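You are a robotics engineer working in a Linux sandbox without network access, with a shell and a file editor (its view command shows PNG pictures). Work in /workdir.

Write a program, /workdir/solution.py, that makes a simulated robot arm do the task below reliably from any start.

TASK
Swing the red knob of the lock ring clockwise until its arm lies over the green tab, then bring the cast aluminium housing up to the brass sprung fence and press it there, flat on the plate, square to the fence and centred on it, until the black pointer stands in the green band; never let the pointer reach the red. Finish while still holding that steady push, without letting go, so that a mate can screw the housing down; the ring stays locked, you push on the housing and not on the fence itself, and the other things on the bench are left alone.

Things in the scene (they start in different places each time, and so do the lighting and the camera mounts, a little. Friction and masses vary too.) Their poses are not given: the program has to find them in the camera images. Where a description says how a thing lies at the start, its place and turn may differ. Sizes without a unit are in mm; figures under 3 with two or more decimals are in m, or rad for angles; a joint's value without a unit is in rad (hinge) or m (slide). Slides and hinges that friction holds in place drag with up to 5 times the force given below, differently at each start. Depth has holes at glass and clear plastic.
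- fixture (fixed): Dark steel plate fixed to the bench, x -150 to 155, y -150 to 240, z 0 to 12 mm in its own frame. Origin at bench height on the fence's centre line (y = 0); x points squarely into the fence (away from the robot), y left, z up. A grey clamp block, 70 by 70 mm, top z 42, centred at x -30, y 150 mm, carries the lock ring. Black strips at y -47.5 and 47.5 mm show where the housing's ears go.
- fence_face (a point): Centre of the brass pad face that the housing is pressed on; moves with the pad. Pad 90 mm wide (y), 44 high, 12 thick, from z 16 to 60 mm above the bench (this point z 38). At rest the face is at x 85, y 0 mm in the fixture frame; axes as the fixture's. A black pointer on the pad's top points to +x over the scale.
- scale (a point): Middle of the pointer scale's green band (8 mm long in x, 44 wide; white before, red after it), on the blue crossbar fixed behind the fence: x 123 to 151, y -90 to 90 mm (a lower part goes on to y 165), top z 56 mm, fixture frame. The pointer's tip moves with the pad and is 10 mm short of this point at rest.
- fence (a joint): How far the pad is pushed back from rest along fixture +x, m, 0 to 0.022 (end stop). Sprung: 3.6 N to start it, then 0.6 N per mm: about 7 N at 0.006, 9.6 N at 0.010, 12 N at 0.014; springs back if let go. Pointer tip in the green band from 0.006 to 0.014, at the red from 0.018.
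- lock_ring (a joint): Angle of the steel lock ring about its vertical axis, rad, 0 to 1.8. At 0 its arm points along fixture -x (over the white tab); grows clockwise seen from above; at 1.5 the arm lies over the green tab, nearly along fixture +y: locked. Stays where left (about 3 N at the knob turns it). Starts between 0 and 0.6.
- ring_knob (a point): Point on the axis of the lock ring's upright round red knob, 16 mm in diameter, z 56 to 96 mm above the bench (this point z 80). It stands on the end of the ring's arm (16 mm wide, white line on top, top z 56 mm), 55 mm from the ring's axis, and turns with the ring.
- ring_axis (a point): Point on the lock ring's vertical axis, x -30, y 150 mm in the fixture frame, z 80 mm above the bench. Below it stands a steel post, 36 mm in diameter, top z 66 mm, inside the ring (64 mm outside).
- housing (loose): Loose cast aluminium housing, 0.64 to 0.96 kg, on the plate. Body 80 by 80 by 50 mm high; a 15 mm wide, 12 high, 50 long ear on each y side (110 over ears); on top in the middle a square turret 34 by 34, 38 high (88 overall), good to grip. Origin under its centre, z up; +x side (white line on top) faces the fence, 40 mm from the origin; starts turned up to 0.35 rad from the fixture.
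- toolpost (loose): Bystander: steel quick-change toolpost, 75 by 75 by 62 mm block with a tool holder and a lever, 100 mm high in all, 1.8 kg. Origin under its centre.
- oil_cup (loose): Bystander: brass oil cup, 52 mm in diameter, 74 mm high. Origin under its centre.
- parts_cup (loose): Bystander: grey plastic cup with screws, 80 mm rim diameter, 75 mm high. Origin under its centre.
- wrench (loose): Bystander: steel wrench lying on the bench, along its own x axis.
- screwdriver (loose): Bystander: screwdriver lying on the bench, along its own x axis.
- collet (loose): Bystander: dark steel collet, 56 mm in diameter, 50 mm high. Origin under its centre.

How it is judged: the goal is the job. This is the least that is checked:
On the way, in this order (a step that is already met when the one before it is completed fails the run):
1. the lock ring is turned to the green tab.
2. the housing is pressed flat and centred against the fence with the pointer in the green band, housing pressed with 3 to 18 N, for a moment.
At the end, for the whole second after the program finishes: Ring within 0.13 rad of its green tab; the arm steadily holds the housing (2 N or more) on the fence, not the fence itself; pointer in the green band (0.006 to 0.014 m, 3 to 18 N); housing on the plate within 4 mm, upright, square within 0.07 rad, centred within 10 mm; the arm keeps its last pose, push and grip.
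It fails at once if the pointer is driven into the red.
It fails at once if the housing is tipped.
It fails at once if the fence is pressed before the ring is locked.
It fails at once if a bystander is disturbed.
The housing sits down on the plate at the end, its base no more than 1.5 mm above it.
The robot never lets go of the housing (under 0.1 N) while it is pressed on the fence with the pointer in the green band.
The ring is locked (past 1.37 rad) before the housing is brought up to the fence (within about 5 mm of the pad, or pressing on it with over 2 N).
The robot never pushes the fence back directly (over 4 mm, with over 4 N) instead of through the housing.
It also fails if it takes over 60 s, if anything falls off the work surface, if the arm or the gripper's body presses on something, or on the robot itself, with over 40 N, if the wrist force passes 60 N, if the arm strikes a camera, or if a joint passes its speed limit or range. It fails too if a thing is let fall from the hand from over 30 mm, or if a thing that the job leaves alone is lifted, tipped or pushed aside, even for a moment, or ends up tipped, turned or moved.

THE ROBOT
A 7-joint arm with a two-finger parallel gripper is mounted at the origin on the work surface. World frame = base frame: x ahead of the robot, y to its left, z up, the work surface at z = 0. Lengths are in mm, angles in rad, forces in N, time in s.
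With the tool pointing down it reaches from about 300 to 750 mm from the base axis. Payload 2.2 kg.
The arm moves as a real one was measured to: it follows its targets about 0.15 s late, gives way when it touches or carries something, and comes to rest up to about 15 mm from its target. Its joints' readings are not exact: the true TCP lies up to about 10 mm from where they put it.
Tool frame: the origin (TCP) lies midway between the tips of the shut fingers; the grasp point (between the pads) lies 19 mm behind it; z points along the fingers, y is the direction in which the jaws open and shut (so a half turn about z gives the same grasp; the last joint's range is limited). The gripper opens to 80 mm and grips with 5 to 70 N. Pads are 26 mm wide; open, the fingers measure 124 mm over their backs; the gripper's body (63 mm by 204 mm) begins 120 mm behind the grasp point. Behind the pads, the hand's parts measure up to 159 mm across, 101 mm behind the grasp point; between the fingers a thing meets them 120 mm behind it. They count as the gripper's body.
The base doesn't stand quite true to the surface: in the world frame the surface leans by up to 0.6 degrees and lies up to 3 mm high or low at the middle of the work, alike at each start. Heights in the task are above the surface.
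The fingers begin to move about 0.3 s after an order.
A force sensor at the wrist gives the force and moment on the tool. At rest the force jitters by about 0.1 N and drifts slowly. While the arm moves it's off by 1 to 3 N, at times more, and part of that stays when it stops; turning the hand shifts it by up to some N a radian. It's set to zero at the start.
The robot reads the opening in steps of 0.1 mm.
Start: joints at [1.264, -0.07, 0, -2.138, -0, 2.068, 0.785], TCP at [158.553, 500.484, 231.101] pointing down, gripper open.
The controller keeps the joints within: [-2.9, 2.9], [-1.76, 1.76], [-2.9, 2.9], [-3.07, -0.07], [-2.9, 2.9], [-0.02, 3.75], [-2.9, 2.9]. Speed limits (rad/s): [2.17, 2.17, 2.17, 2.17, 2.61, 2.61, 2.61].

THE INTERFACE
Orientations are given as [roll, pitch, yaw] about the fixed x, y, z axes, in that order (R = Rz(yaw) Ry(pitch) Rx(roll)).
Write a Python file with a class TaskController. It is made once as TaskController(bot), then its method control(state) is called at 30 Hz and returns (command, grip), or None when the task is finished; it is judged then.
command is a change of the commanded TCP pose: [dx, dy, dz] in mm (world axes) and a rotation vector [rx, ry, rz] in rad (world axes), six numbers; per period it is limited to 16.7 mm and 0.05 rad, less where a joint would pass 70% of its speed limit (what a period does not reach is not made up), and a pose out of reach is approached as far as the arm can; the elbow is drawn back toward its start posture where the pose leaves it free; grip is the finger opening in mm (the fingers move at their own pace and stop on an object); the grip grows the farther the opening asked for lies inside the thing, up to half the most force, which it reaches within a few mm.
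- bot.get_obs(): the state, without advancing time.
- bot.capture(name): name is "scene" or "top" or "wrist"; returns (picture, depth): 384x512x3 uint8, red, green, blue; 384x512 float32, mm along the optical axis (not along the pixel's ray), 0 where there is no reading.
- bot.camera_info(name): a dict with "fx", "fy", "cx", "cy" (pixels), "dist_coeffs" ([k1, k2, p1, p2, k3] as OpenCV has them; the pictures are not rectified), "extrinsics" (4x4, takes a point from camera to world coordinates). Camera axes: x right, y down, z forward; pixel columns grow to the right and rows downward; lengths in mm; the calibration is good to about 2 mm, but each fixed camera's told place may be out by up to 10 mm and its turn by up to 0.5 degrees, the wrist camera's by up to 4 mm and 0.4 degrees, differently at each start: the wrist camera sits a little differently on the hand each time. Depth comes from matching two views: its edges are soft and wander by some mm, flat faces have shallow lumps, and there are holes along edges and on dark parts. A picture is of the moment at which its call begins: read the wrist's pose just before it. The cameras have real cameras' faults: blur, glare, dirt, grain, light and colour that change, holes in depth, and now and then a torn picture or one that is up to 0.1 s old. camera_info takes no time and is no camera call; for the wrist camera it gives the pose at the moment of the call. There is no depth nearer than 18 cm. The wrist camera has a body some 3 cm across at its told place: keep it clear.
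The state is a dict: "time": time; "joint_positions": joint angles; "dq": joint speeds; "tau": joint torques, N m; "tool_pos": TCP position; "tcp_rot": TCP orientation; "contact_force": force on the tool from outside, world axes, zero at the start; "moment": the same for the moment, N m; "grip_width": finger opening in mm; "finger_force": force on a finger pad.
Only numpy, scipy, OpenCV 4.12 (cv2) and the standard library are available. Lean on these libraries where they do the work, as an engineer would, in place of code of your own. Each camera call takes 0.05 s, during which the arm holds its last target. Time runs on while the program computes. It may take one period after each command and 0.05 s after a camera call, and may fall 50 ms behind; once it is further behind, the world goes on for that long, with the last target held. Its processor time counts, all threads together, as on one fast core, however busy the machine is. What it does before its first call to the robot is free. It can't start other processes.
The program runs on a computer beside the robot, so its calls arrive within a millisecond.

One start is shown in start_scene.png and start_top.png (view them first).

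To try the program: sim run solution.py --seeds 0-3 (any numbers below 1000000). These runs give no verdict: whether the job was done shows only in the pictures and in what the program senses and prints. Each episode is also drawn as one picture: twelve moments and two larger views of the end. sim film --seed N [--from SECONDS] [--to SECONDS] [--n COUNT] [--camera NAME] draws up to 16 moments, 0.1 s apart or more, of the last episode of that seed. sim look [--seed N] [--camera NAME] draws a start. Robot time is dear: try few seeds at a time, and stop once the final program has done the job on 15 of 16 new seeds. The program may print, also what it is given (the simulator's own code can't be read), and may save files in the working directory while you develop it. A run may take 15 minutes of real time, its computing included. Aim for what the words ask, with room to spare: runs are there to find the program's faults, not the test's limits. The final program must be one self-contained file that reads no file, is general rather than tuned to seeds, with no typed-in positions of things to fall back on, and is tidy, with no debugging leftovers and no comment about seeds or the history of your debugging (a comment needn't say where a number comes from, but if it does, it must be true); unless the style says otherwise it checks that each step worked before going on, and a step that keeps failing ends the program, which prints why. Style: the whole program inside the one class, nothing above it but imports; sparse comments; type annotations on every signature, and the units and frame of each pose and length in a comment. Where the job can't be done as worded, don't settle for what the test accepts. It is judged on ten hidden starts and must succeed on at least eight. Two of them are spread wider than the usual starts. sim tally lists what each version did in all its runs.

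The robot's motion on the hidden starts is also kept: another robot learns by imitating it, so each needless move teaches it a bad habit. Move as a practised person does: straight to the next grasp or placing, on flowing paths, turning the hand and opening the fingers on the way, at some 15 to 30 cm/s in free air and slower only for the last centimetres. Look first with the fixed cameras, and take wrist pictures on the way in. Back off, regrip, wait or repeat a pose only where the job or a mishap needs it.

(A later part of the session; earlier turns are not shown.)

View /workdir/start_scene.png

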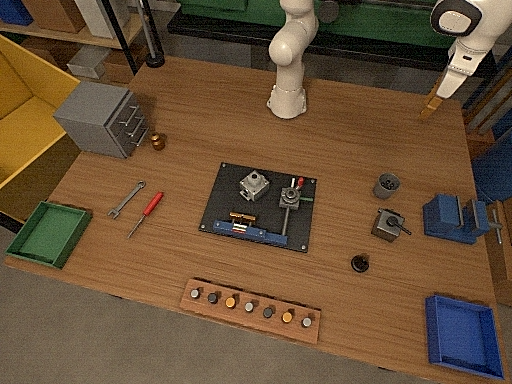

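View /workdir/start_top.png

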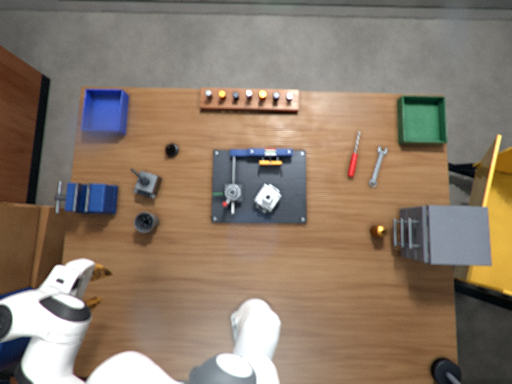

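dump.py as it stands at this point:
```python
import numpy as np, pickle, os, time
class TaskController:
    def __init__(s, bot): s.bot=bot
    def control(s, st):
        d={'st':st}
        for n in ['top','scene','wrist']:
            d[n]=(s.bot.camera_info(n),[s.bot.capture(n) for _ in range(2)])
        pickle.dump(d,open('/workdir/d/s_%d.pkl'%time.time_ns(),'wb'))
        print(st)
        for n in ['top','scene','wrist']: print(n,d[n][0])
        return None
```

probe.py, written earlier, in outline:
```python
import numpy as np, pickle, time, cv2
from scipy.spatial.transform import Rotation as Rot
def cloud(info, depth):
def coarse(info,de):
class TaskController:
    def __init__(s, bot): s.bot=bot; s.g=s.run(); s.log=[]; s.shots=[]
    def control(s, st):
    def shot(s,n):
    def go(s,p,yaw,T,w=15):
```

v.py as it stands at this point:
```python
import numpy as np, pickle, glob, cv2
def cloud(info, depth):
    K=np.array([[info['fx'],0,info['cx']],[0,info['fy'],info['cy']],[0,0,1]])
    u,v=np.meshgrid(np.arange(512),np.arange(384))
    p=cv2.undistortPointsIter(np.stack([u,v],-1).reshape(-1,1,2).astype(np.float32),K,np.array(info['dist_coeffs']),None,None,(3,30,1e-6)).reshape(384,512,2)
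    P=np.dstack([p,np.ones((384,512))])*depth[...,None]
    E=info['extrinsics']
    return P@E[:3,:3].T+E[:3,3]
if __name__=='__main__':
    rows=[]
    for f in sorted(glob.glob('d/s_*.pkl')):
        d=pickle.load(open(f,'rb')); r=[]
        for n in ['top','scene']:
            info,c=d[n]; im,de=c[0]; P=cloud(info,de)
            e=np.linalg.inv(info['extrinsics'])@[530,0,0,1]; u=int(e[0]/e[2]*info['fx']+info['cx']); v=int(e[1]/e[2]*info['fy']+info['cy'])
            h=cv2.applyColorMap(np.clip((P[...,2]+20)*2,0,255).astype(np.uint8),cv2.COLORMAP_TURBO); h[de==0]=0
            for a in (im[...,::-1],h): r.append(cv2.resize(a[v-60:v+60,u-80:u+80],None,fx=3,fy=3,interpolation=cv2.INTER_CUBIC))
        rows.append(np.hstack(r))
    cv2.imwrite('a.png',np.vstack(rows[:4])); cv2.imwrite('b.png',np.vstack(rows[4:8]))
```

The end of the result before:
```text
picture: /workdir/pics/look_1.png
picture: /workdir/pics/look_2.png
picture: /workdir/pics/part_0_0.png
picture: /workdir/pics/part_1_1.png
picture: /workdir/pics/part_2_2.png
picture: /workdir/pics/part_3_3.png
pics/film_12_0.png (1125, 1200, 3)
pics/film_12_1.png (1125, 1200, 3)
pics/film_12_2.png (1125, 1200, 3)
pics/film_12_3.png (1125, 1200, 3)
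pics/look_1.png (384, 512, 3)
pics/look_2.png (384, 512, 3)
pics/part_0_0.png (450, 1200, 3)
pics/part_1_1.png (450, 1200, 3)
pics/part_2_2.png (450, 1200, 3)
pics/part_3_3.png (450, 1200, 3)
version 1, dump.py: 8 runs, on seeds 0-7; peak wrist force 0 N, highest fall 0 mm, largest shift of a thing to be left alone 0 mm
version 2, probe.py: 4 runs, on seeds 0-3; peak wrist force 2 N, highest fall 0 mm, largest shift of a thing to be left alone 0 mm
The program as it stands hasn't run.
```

```bash
cd /workdir; python3 -c "
import cv2,glob,numpy as np
r=[cv2.resize(cv2.imread(f)[150:290,230:370],None,fx=5,fy=5,interpolation=cv2.INTER_CUBIC) for f in sorted(glob.glob('pics/part*'))]
cv2.imwrite('a.png',np.vstack([np.hstack(r[:2]),np.hstack(r[2:])]))"; sed -i '/print/d; s/range(2)/range(6)/' dump.py; sim run dump.py --seeds 8-31 | tail -3
```

View /workdir/a.png

```text
seed 31: ran (2.2 s)
  peaks (forces smoothed over 0.04 s; joint_speed as a share of its limit): {'wrist_N': 0.04, 'joint_speed': 0.0}
24 run
```

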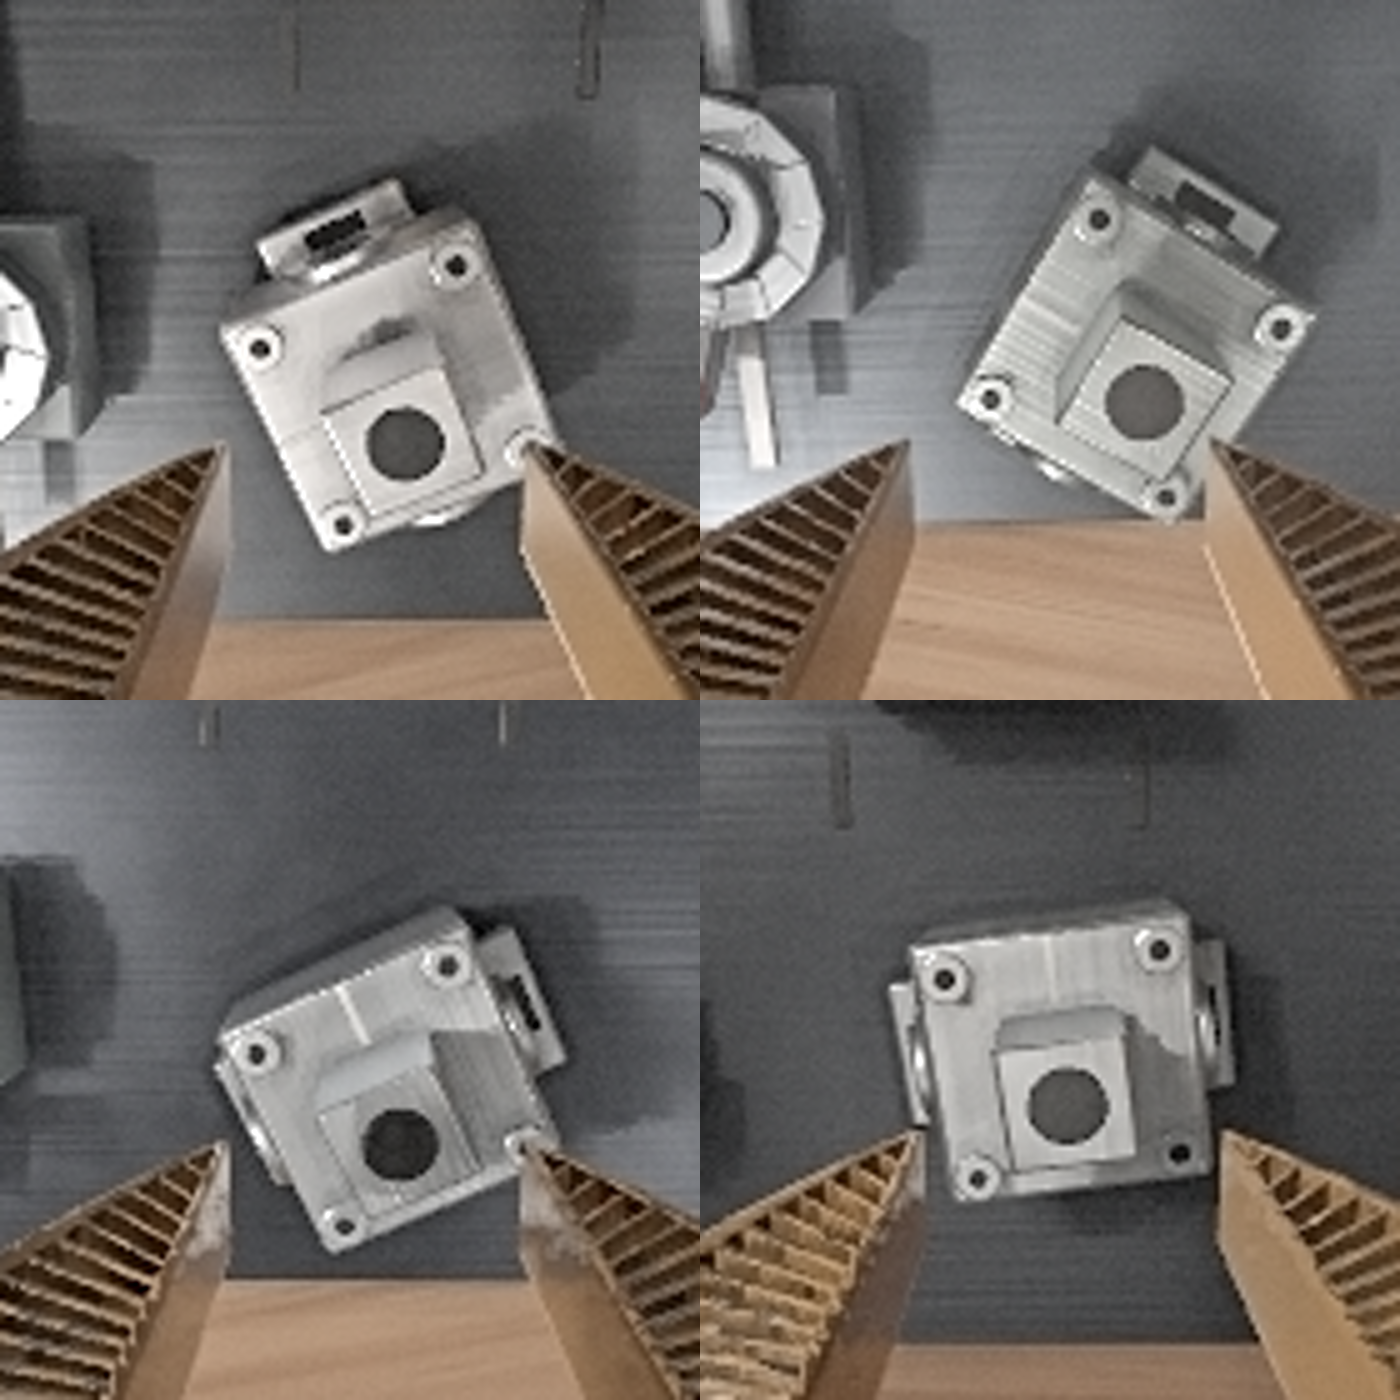

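```bash
cd /workdir; cat > per.py <<'E'
import numpy as np, cv2, pickle, glob, time
from probe import coarse
from v import cloud
from scipy.optimize import least_squares
np.set_printoptions(precision=2,suppress=True,linewidth=200)
HB=np.array([(-40,40,-40,40,62),(-25,25,-55,55,24),(-17,17,-17,17,100),(-500,500,-500,500,12)],float)
def loc(P,p):
    c,s=np.cos(p[2]),np.sin(p[2]); x=P[:,0]-p[0]; y=P[:,1]-p[1]
    return np.c_[c*x+s*y,-s*x+c*y,P[:,2]]
def sdf(Q,B):
    dx=np.maximum(B[:,0,None]-Q[:,0],Q[:,0]-B[:,1,None]);dy=np.maximum(B[:,2,None]-Q[:,1],Q[:,1]-B[:,3,None]);dz=Q[:,2]-B[:,4,None]
    return (np.sqrt(np.maximum(dx,0)**2+np.maximum(dy,0)**2+np.maximum(dz,0)**2)+np.minimum(np.maximum(np.maximum(dx,dy),dz),0)).min(0)
def fith(P,xy):
    P=P[(np.hypot(*(P[:,:2]-xy).T)<72)&(P[:,2]>6)&(P[:,2]<110)]
    r=[least_squares(lambda p:sdf(loc(P,p),HB),[*xy,a],loss='soft_l1',f_scale=3,x_scale=[1,1,.02]) for a in np.arange(4)*np.pi/4]
    r.sort(key=lambda r:r.cost); p=r[0].x; p[2]=(p[2]+np.pi/2)%np.pi-np.pi/2
    alt=least_squares(lambda p:sdf(loc(P,p),HB),p+[0,0,np.pi/2],loss='soft_l1',f_scale=3,x_scale=[1,1,.02])
    return p,alt.cost/r[0].cost
def ortho(info,im,p,c,z=62,R=60,res=.5):
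    g=np.mgrid[R:-R:-res,R:-R:-res].reshape(2,-1); a=p[2]
    X=p[0]+g[0]*np.cos(a)-g[1]*np.sin(a);Y=p[1]+g[0]*np.sin(a)+g[1]*np.cos(a)
    W=np.c_[X,Y,z+c[0]*X+c[1]*Y+c[2]]; E=info['extrinsics']; e=(W-E[:3,3])@E[:3,:3]
    K=np.array([[info['fx'],0,info['cx']],[0,info['fy'],info['cy']],[0,0,1]])
    uv=cv2.projectPoints(e,np.zeros(3),np.zeros(3),K,info['dist_coeffs'])[0].reshape(int(2*R/res),-1,2).astype(np.float32)
    return cv2.remap(im,uv,None,cv2.INTER_CUBIC)
if __name__=='__main__':
    T=[]
    for k,f in enumerate(sorted(glob.glob('d/s_*'))):
        d=pickle.load(open(f,'rb')); out=[]
        for n in ['top','scene']:
            info,cs=d[n]; de=np.median([c[1] for c in cs],0) if len(cs)>2 else cs[0][1]; im=np.mean([c[0] for c in cs],0).astype(np.uint8)
            fx,h,c=coarse(info,de); P=cloud(info,de)[de>0]; P[:,2]-=P[:,:2]@c[:2]+c[2]
            p,q=fith(P,np.array(h[:2])); p[2]=fx[3]+(p[2]-fx[3]+np.pi/2)%np.pi-np.pi/2
            out+=[np.array(fx),np.array([h[3],h[4],p[2]-fx[3],q])]
            o=ortho(info,im[...,::-1].copy(),p,c); cv2.putText(o,'%d %.2f'%(k,p[2]-fx[3]),(0,14),0,.5,(0,255,255)); T.append(o)
        print(k,*out)
    cv2.imwrite('a.png',np.vstack([np.hstack(T[i:i+8]) for i in range(0,64,8)]))
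E
python3 per.py
```

View /workdir/a.png

```text
0 [  0.77 532.5  -82.5    0.04] [-26.18 -28.98   0.15   1.33] [  0.78 527.5  -77.5    0.04] [-26.18 -28.98   0.13   1.33]
1 [  0.76 577.5  -22.5   -0.2 ] [-59.8   -7.02   0.43   1.23] [  0.77 557.5  -12.5   -0.2 ] [-58.8  -11.92   0.41   1.39]
2 [  0.73 572.5   12.5    0.2 ] [-76.42  25.69   1.     1.33] [  0.74 577.5   -2.5    0.2 ] [-75.43  30.59   1.02   1.49]
3 [  0.78 567.5  -52.5   -0.24] [-39.94  15.96  -1.19   1.27] [  0.79 547.5  -57.5   -0.24] [-39.94  15.96  -1.15   1.27]
4 [  0.65 602.5  -62.5   -0.2 ] [-79.33 -36.49  -1.31   1.33] [  0.64 592.5  -62.5   -0.24] [-77.81 -39.63  -1.23   1.2 ]
5 [  0.81 542.5   32.5   -0.04] [ -3.6  -35.17  -0.03   1.24] [  0.81 542.5   32.5   -0.04] [ -3.6  -35.17   0.     1.33]
6 [  0.8  542.5  -17.5   -0.12] [-28.16 -58.79   1.52   1.3 ] [  0.8  542.5  -22.5   -0.12] [-33.13 -59.39   1.49   1.32]
7 [  0.72 537.5  127.5   -0.12] [-87.13 -70.94  -0.88   1.29] [  0.71 527.5  132.5   -0.12] [-87.13 -70.94  -0.93   1.22]
8 [  0.76 547.5   57.5    0.16] [-55.89  -1.11  -0.35   1.46] [  0.77 547.5   57.5    0.16] [-50.95  -1.91  -0.31   1.44]
9 [  0.65 607.5  -97.5   -0.16] [-85.35  26.74  -0.68   1.41] [  0.65 607.5  -87.5   -0.16] [-84.55  21.81  -0.62   1.44]
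10 [  0.76 542.5   67.5   -0.24] [  7.03 -49.76  -0.04   1.51] [  0.77 542.5   62.5   -0.24] [  7.03 -49.76  -0.01   1.55]
11 [  0.7  592.5  -32.5    0.12] [-27.39  23.45  -0.65   1.46] [  0.69 572.5  -32.5    0.12] [-32.95  19.08  -0.68   1.41]
12 [  0.67 617.5  -52.5   -0.12] [-75.83 -39.36  -0.21   1.45] [  0.61 597.5  -57.5   -0.12] [-71.47 -33.8   -0.19   1.49]
13 [  0.76 527.5   32.5    0.2 ] [  1.92 -15.69  -0.12   1.48] [  0.78 522.5   27.5    0.16] [-1.59 -9.87 -0.1   1.62]
14 [  0.76 527.5  -22.5   -0.16] [-80.41  27.54  -0.98   1.47] [  0.78 522.5  -32.5   -0.16] [-80.41  27.54  -1.03   1.52]
15 [  0.67 592.5   12.5   -0.24] [-63.14 -15.45   1.27   1.5 ] [  0.68 582.5    7.5   -0.24] [-64.33 -10.59   1.26   1.45]
16 [  0.74 482.5   -2.5   -0.08] [-47.25  26.31   1.48   1.47] [  0.78 482.5   12.5   -0.08] [-47.25  26.31   1.53   1.44]
17 [   0.76  522.5  -122.5    -0.04] [-80.14   1.8   -0.51   1.43] [   0.78  532.5  -127.5    -0.08] [-75.16  -1.01  -0.46   1.45]
18 [   0.74  492.5  -102.5    -0.2 ] [-18.54 -34.37   1.21   1.43] [  0.74 487.5  -97.5   -0.24] [-15.96 -39.94   1.26   1.4 ]
19 [  0.71 587.5   57.5   -0.2 ] [-59.8   -7.02   0.03   1.44] [  0.7  567.5   52.5   -0.24] [-59.47  -9.41   0.05   1.49]
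20 [  0.77 522.5  -57.5    0.04] [-53.16 -77.94  -1.16   1.47] [  0.77 517.5  -57.5    0.  ] [-50.   -80.    -1.09   1.46]
21 [   0.66  562.5  -117.5    -0.2 ] [-23.44 -35.36   0.76   1.5 ] [   0.67  547.5  -127.5    -0.2 ] [-22.45 -40.26   0.79   1.63]
22 [  0.76 522.5  -82.5    0.08] [-37.69 -32.09  -0.81   1.41] [  0.77 512.5  -77.5    0.08] [-37.29 -27.11  -0.78   1.43]
23 [  0.69 587.5   32.5   -0.2 ] [-68.67  11.59  -0.47   1.37] [  0.68 577.5   42.5   -0.2 ] [-73.57  10.59  -0.48   1.47]
24 [  0.74 497.5   37.5    0.04] [-86.33 -31.57  -1.41   1.55] [  0.77 497.5   27.5    0.  ] [-85.   -35.    -1.37   1.45]
25 [   0.7   522.5  -167.5     0.08] [-15.56 -68.98  -1.55   1.31] [   0.69  527.5  -162.5     0.08] [-10.58 -69.38  -1.57   1.37]
26 [   0.72  507.5  -197.5    -0.04] [ -8.19 -45.36  -0.74   1.52] [   0.71  502.5  -197.5    -0.08] [ -6.37 -45.66  -0.7    1.52]
27 [  0.71 582.5  -32.5   -0.08] [-84.33 -11.78   0.1    1.58] [  0.72 577.5  -22.5   -0.08] [-83.93 -16.76   0.12   1.72]
28 [  0.73 502.5   92.5   -0.24] [-44.8   14.78   0.79   1.52] [  0.78 497.5   97.5   -0.24] [-44.8   14.78   0.77   1.57]
29 [  0.75 507.5  -27.5   -0.12] [-57.77 -22.07  -1.44   1.65] [  0.78 512.5  -37.5   -0.12] [-62.74 -22.67  -1.46   1.43]
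30 [  0.75 482.5   32.5    0.04] [-31.58 -38.77   1.51   1.52] [  0.78 487.5   42.5    0.04] [-36.57 -38.57   1.49   1.48]
31 [   0.7   562.5  -127.5    -0.04] [-64.35 -17.59   0.99   1.42] [   0.7   542.5  -137.5    -0.04] [-64.55 -12.59   1.     1.61]
```

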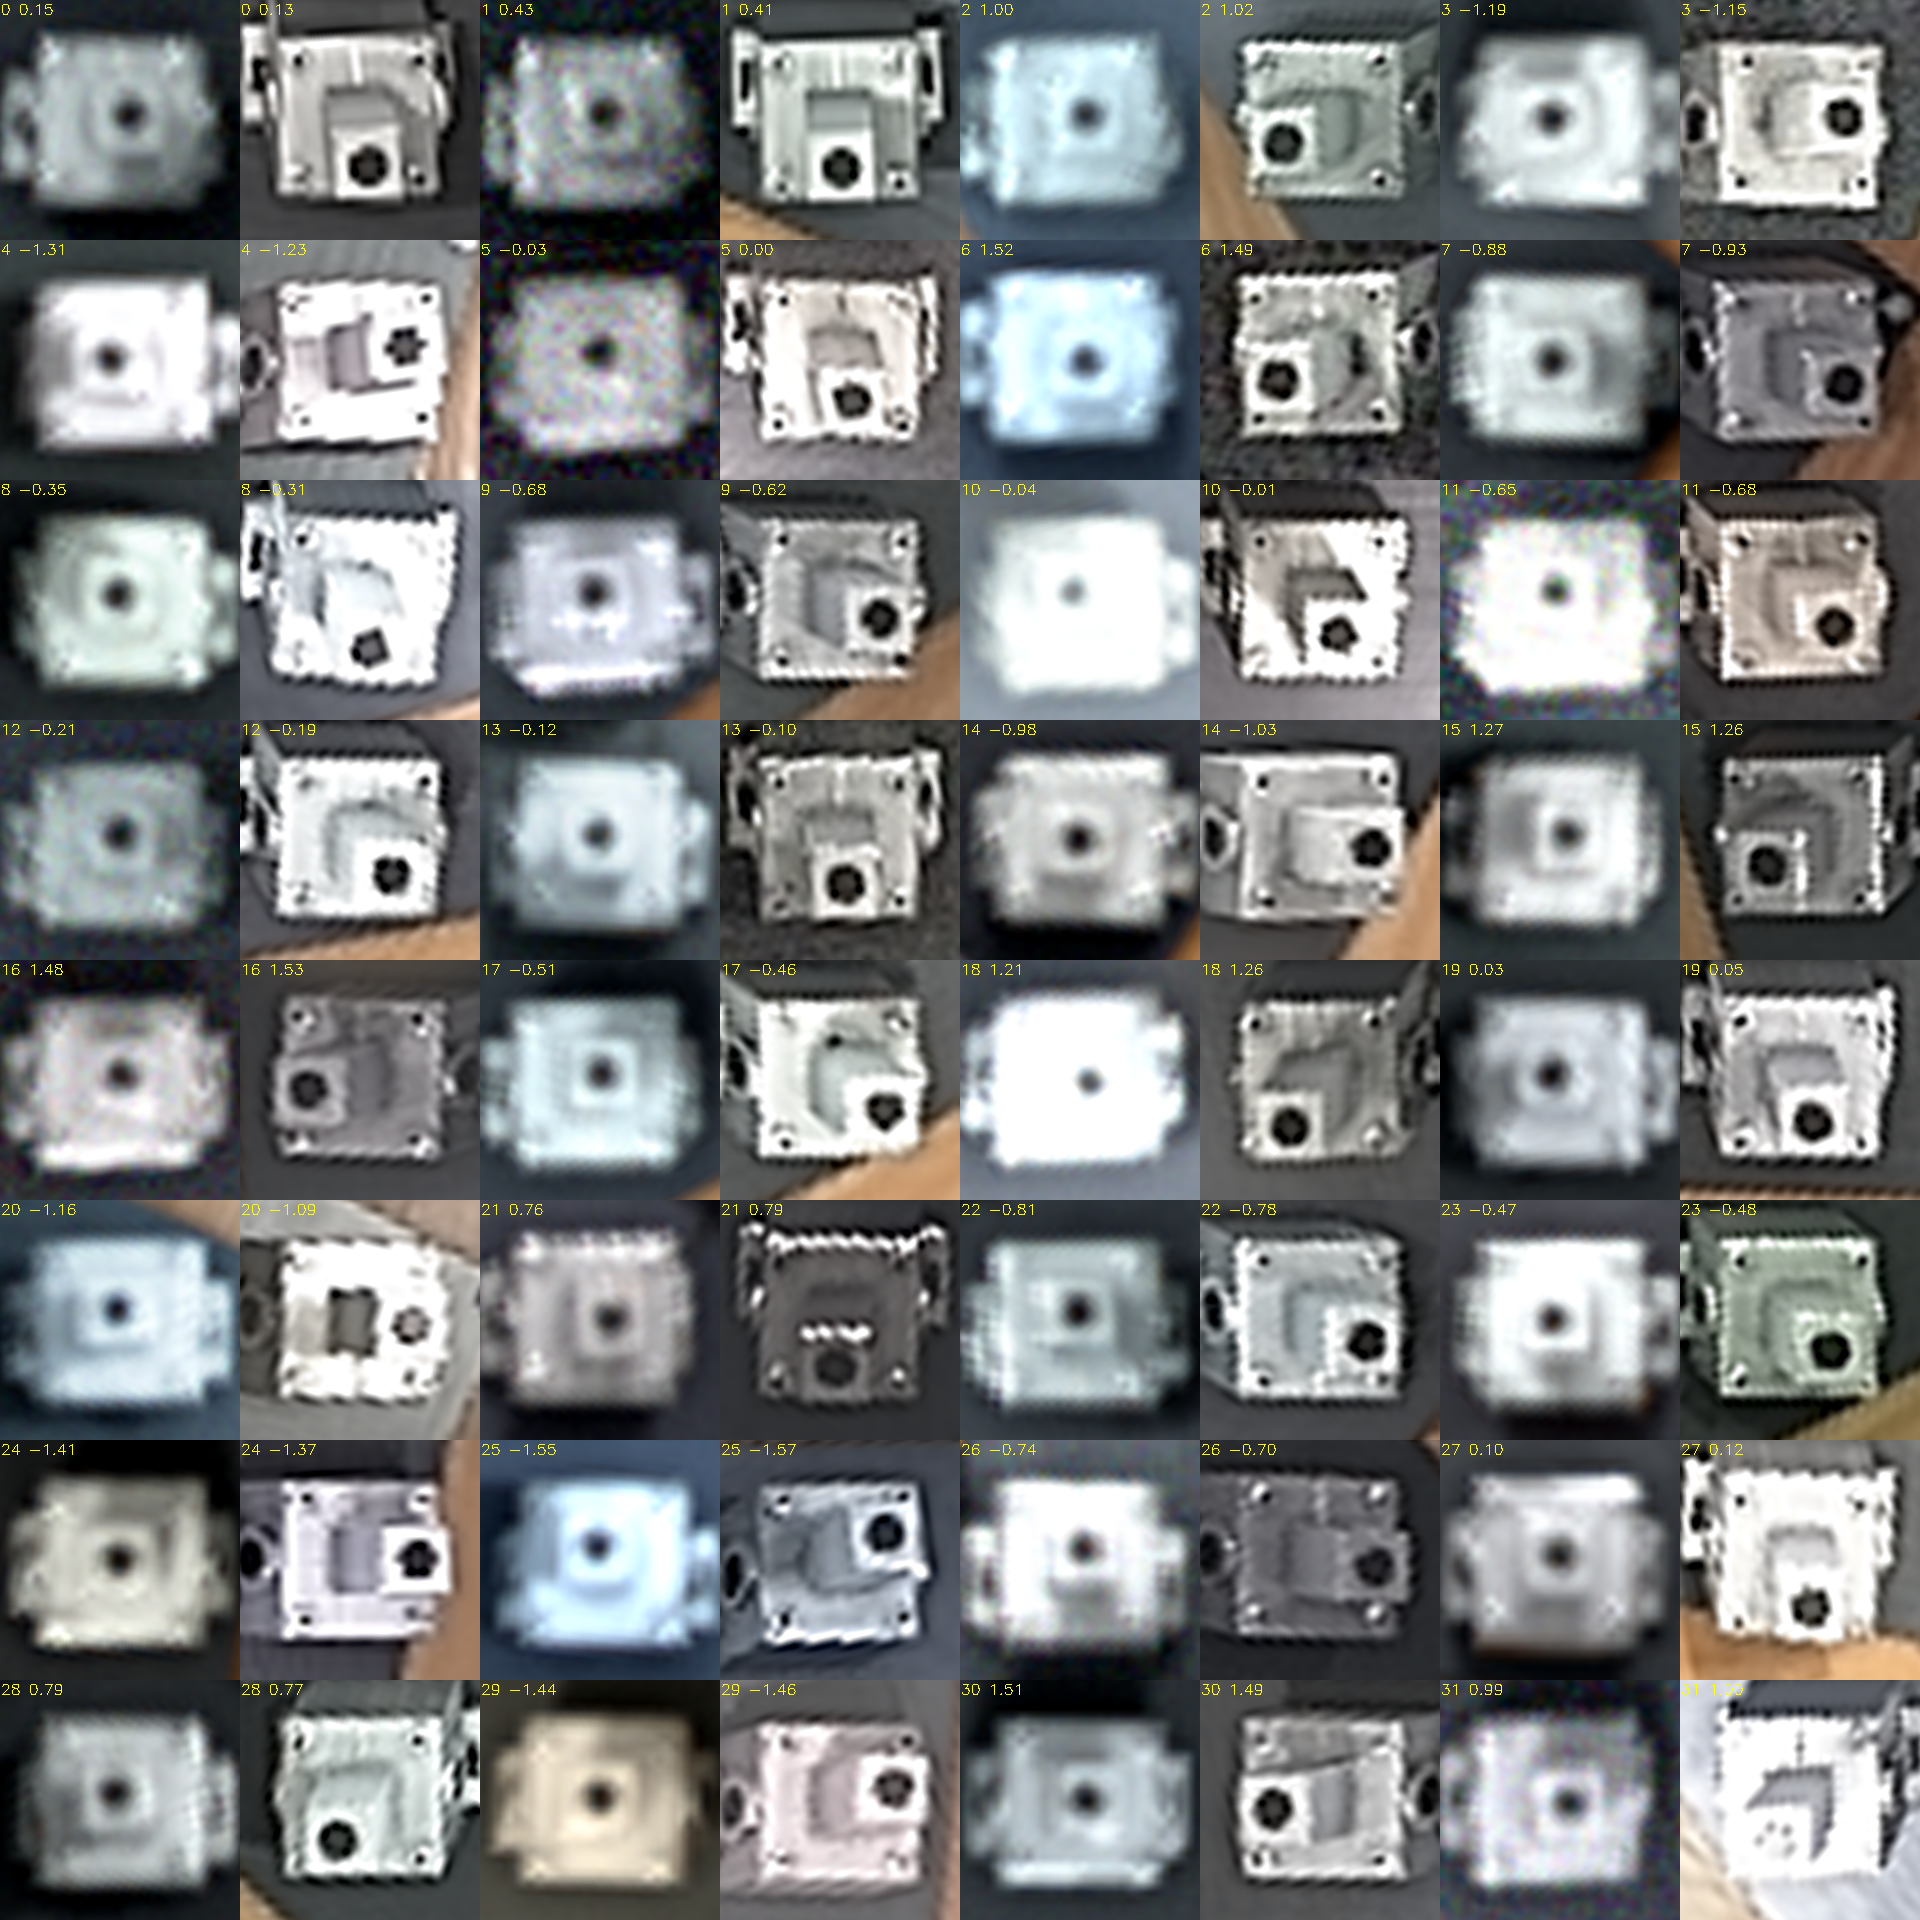

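```bash
cd /workdir; cat > per2.py <<'E'
from per import *
from scipy.spatial.transform import Rotation as Rot
# cx,cy,hx,hy,r,top
FX=np.array([(0,0,1e4,1e4,0,0),(2.5,45,152.5,195,0,12),(-30,150,35,35,0,42),(-30,150,0,0,32,56),(-30,150,0,0,18,66),(137,0,14,90,0,56),(137,127.5,14,37.5,0,42)],float)
HO=np.array([(0,0,1e4,1e4,0,0),(0,0,40,40,0,50),(0,0,25,55,0,12),(0,0,17,17,0,88)],float)
def dist(Q,B):
    dx=abs(Q[:,0]-B[:,0,None])-B[:,2,None];dy=abs(Q[:,1]-B[:,1,None])-B[:,3,None]
    s=np.sqrt(np.maximum(dx,0)**2+np.maximum(dy,0)**2)+np.minimum(np.maximum(dx,dy),0)-B[:,4,None]; dz=Q[:,2]-B[:,5,None]
    return (np.sqrt(np.maximum(s,0)**2+np.maximum(dz,0)**2)+np.minimum(np.maximum(s,dz),0)).min(0)
def pose(v):
    T=np.eye(4);T[:3,3]=v[:3];T[:3,:3]=cv2.Rodrigues(np.array(v[3:],float))[0];return T
def into(T,P): return (P-T[:3,3])@T[:3,:3]
def sharp(de):
    k=np.ones((5,5),np.uint8); hi=cv2.dilate(de,k); lo=cv2.erode(np.where(de>0,de,1e5).astype(np.float32),k)
    e=(hi-lo>8)&(de>0)
    return np.where(e&(hi-lo>18),np.where(de-lo<hi-de,lo,hi),de),e
def proj(info,W):
    E=info['extrinsics'];K=np.array([[info['fx'],0,info['cx']],[0,info['fy'],info['cy']],[0,0,1]])
    return cv2.projectPoints(into(E,W),np.zeros(3),np.zeros(3),K,info['dist_coeffs'])[0].reshape(-1,2)
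if __name__=='__main__':
  rng=np.random.default_rng(0);ims=[]
  for f in sorted(glob.glob('d/p_*')):
    sh,log,c=pickle.load(open(f,'rb')); print(f,np.array(c[0]))
    for k in range(7):
        n,info,im,de,o=sh[k]; d2,e=sharp(de) 
        if k<2: d2=de
        P=cloud(info,d2); m=(de>0)&(e|(rng.random(de.shape)<.03)); P=P[m]
        v=np.array([c[0][1],c[0][2],0,0,0,c[0][3]]); t=time.time()
        for loss,fs,N in(('soft_l1',3,1000),('cauchy',1.5,3000)):
            Q=into(pose(v),P); m=(abs(Q[:,0])<175)&(abs(Q[:,1]-45)<215)&(Q[:,2]<80)&(np.hypot(Q[:,0]-c[1][3],Q[:,1]-c[1][4])>70)&~((abs(Q[:,0]-95)<22)&(abs(Q[:,1])<55))
            S=P[m][::m.sum()//N+1]
            r=least_squares(lambda v:dist(into(pose(v),S),FX),v,loss=loss,f_scale=fs,x_scale=[1,1,1,.01,.01,.01],ftol=1e-3); v=r.x
        Q=into(pose(v),P); Q=Q[(np.hypot(Q[:,0]-c[1][3],Q[:,1]-c[1][4])<70)&(Q[:,2]<105)&(Q[:,2]>7)]
        if k==0: h=fith(Q,np.array(c[1][3:]))[0]
        hh=least_squares(lambda p:dist(into(pose([p[0],p[1],12,0,0,p[2]]),Q),HO),h,loss='cauchy',f_scale=1.5,x_scale=[1,1,.02],ftol=1e-3).x
        print(n,v[:3],v[3:]*100,'%.2f'%np.median(abs(r.fun)),r.nfev,hh*[1,1,100],'%.3f'%(time.time()-t))
        if k in(3,5,6):
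            A=cloud(info,de).reshape(-1,3); Q=into(pose(v),A); d=np.minimum(dist(Q,FX),dist(into(pose([hh[0],hh[1],12,0,0,hh[2]]),Q),HO[1:])).reshape(384,512)
            z=cv2.applyColorMap(np.clip(128+d*25,0,255).astype(np.uint8),cv2.COLORMAP_TURBO); z[de==0]=0; ims.append(z)
            if k==3: print('lowbar',np.median(Q[(abs(Q[:,0]-137)<8)&(abs(Q[:,1]-130)<20),2]),'rod',np.median(Q[(abs(Q[:,0]-60)<30)&(abs(Q[:,1]-150)<2),2]),'tab',np.median(Q[(abs(Q[:,0]+35)<2)&(abs(Q[:,1]-215)<10),2]))
        if k==5:
            o=cv2.resize(im[...,::-1],None,fx=3,fy=3,interpolation=cv2.INTER_CUBIC)
            for T,B in((pose(v),list(FX[1:])+[(91,0,6,45,0,60)]),(pose(v)@pose([hh[0],hh[1],12,0,0,hh[2]]),HO[1:])):
                for b in B:
                    a=np.linspace(0,2*np.pi,65); cs=np.c_[np.cos(a),np.sin(a)]; q=np.c_[b[:2]+cs/abs(cs).max(1)[:,None]*b[2:4]+cs*b[4],np.full(65,b[5])]
                    for u in proj(info,q@T[:3,:3].T+T[:3,3]): cv2.circle(o,tuple(np.round(u*3+1).astype(int)),1,(255,0,255),-1)
            cv2.imwrite('o%d.png'%(len(ims)//3),o[:800,100:1100])
  cv2.imwrite('a.png',np.vstack([np.hstack(ims[i:i+3]) for i in range(0,12,3)]))
  o=[cv2.imread('o%d.png'%i) for i in range(4)];cv2.imwrite('b.png',np.vstack([np.hstack(o[:2]),np.hstack(o[2:])]))
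E
OMP_NUM_THREADS=1 python3 per2.py
```

View /workdir/a.png

View /workdir/b.png

```text
d/p_532_-82.pkl [  0.77 532.5  -82.5    0.04]
top [532.56 -87.13   3.18] [-0.48 -0.38  4.95] 1.95 4 [-27.12 -24.52  14.05] 0.097
scene [531.34 -82.17  -5.34] [-0.23 -0.7   4.35] 1.93 3 [-26.53 -24.69  14.76] 0.045
wrist [537.63 -85.31   5.39] [-0.78 -2.7   3.16] 0.87 3 [-34.49 -35.51  -1.02] 0.024
wrist [538.71 -83.57   4.36] [-0.43 -2.76  3.13] 0.86 3 [-25.76 -23.52  12.81] 0.026
lowbar 40.01788281603078 rod 32.84068157724573 tab 41.445426784883196
wrist [538.98 -86.72   4.04] [-1.07 -2.44  3.05] 0.87 3 [-25.5  -23.53  14.55] 0.027
wrist [538.72 -87.98   3.18] [-1.34 -2.28  3.2 ] 0.80 4 [-25.76 -24.01  14.16] 0.029
wrist [538.14 -86.32   2.57] [-1.29 -2.4   2.74] 0.89 3 [-25.18 -23.48  13.52] 0.027
d/p_567_-52.pkl [  0.78 567.5  -52.5   -0.24]
top [567.58 -51.49   1.36] [  0.31  -0.38 -24.5 ] 1.99 3 [ -43.69   13.88 -120.1 ] 0.127
scene [552.21 -54.07   7.1 ] [  0.61   0.08 -24.83] 1.88 3 [ -41.81   15.74 -118.8 ] 0.051
wrist [567.46 -59.5    4.49] [ -0.34  -2.53 -24.86] 0.87 3 [ -45.65   14.5  -116.35] 0.029
wrist [567.23 -56.42   3.08] [  0.13  -3.09 -25.09] 0.86 3 [ -43.54   15.39 -117.05] 0.034
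lowbar 39.92179301888663 rod 32.90850701032994 tab 22.711995143124092
wrist [567.69 -57.65   4.09] [ -0.2   -3.04 -25.33] 0.82 3 [ -43.38   15.25 -116.8 ] 0.032
wrist [567.36 -59.38   3.61] [ -0.46  -2.85 -24.92] 0.78 3 [ -43.45   15.39 -117.76] 0.032
wrist [566.72 -57.69   2.1 ] [ -0.71  -2.83 -25.51] 0.89 4 [ -42.41   12.78 -116.43] 0.035
d/p_572_12.pkl [  0.73 572.5   12.5    0.2 ]
top [573.05  10.61  -6.73] [ 0.71 -0.38 22.31] 2.00 4 [-75.14  30.75  97.47] 0.117
scene [583.51  -1.19  -3.6 ] [ 0.23 -0.89 22.04] 1.85 4 [-73.97  30.24  97.51] 0.050
wrist [583.48  -7.25   6.05] [-0.81 -2.86 21.4 ] 0.83 3 [-75.78  29.66  99.38] 0.026
wrist [585.12  -1.53   4.85] [-0.53 -2.88 21.57] 0.91 4 [-74.53  30.86 100.46] 0.033
lowbar 39.94231054892225 rod 32.800990402311356 tab 41.49007394952532
wrist [585.97  -3.18   5.19] [-0.93 -2.71 21.56] 0.87 4 [-73.91  29.72 100.42] 0.032
wrist [583.57  -5.66   4.68] [-1.19 -2.64 20.57] 0.97 4 [-72.45  30.16 101.24] 0.040
wrist [585.27  -4.68   2.67] [-1.45 -2.59 21.47] 0.92 5 [-73.78  30.49 100.36] 0.044
d/p_577_-22.pkl [  0.76 577.5  -22.5   -0.2 ]
top [578.46 -19.39   5.54] [ -0.07  -1.03 -19.95] 1.97 3 [-61.65  -8.74  42.75] 0.109
scene [563.29 -10.83  -7.67] [  0.71  -0.55 -20.16] 1.81 3 [-58.18 -10.56  45.67] 0.046
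wrist [575.19 -26.5    2.72] [ -0.53  -3.43 -21.71] 0.92 3 [-60.36 -10.78  45.55] 0.028
wrist [573.29 -22.84   2.21] [ -0.69  -3.24 -21.75] 0.91 3 [-60.41 -10.87  43.12] 0.031
lowbar 39.96257230405013 rod 32.98008208046302 tab 25.61160611032864
wrist [574.51 -25.08   2.4 ] [ -1.04  -3.06 -21.76] 0.88 3 [-60.12 -10.19  45.26] 0.025
wrist [574.55 -25.66   1.33] [ -1.33  -2.95 -21.45] 0.79 3 [-59.85 -11.08  42.88] 0.028
wrist [573.83 -23.78  -0.79] [ -1.47  -3.07 -22.07] 0.96 5 [-59.19 -12.69  44.2 ] 0.042
```

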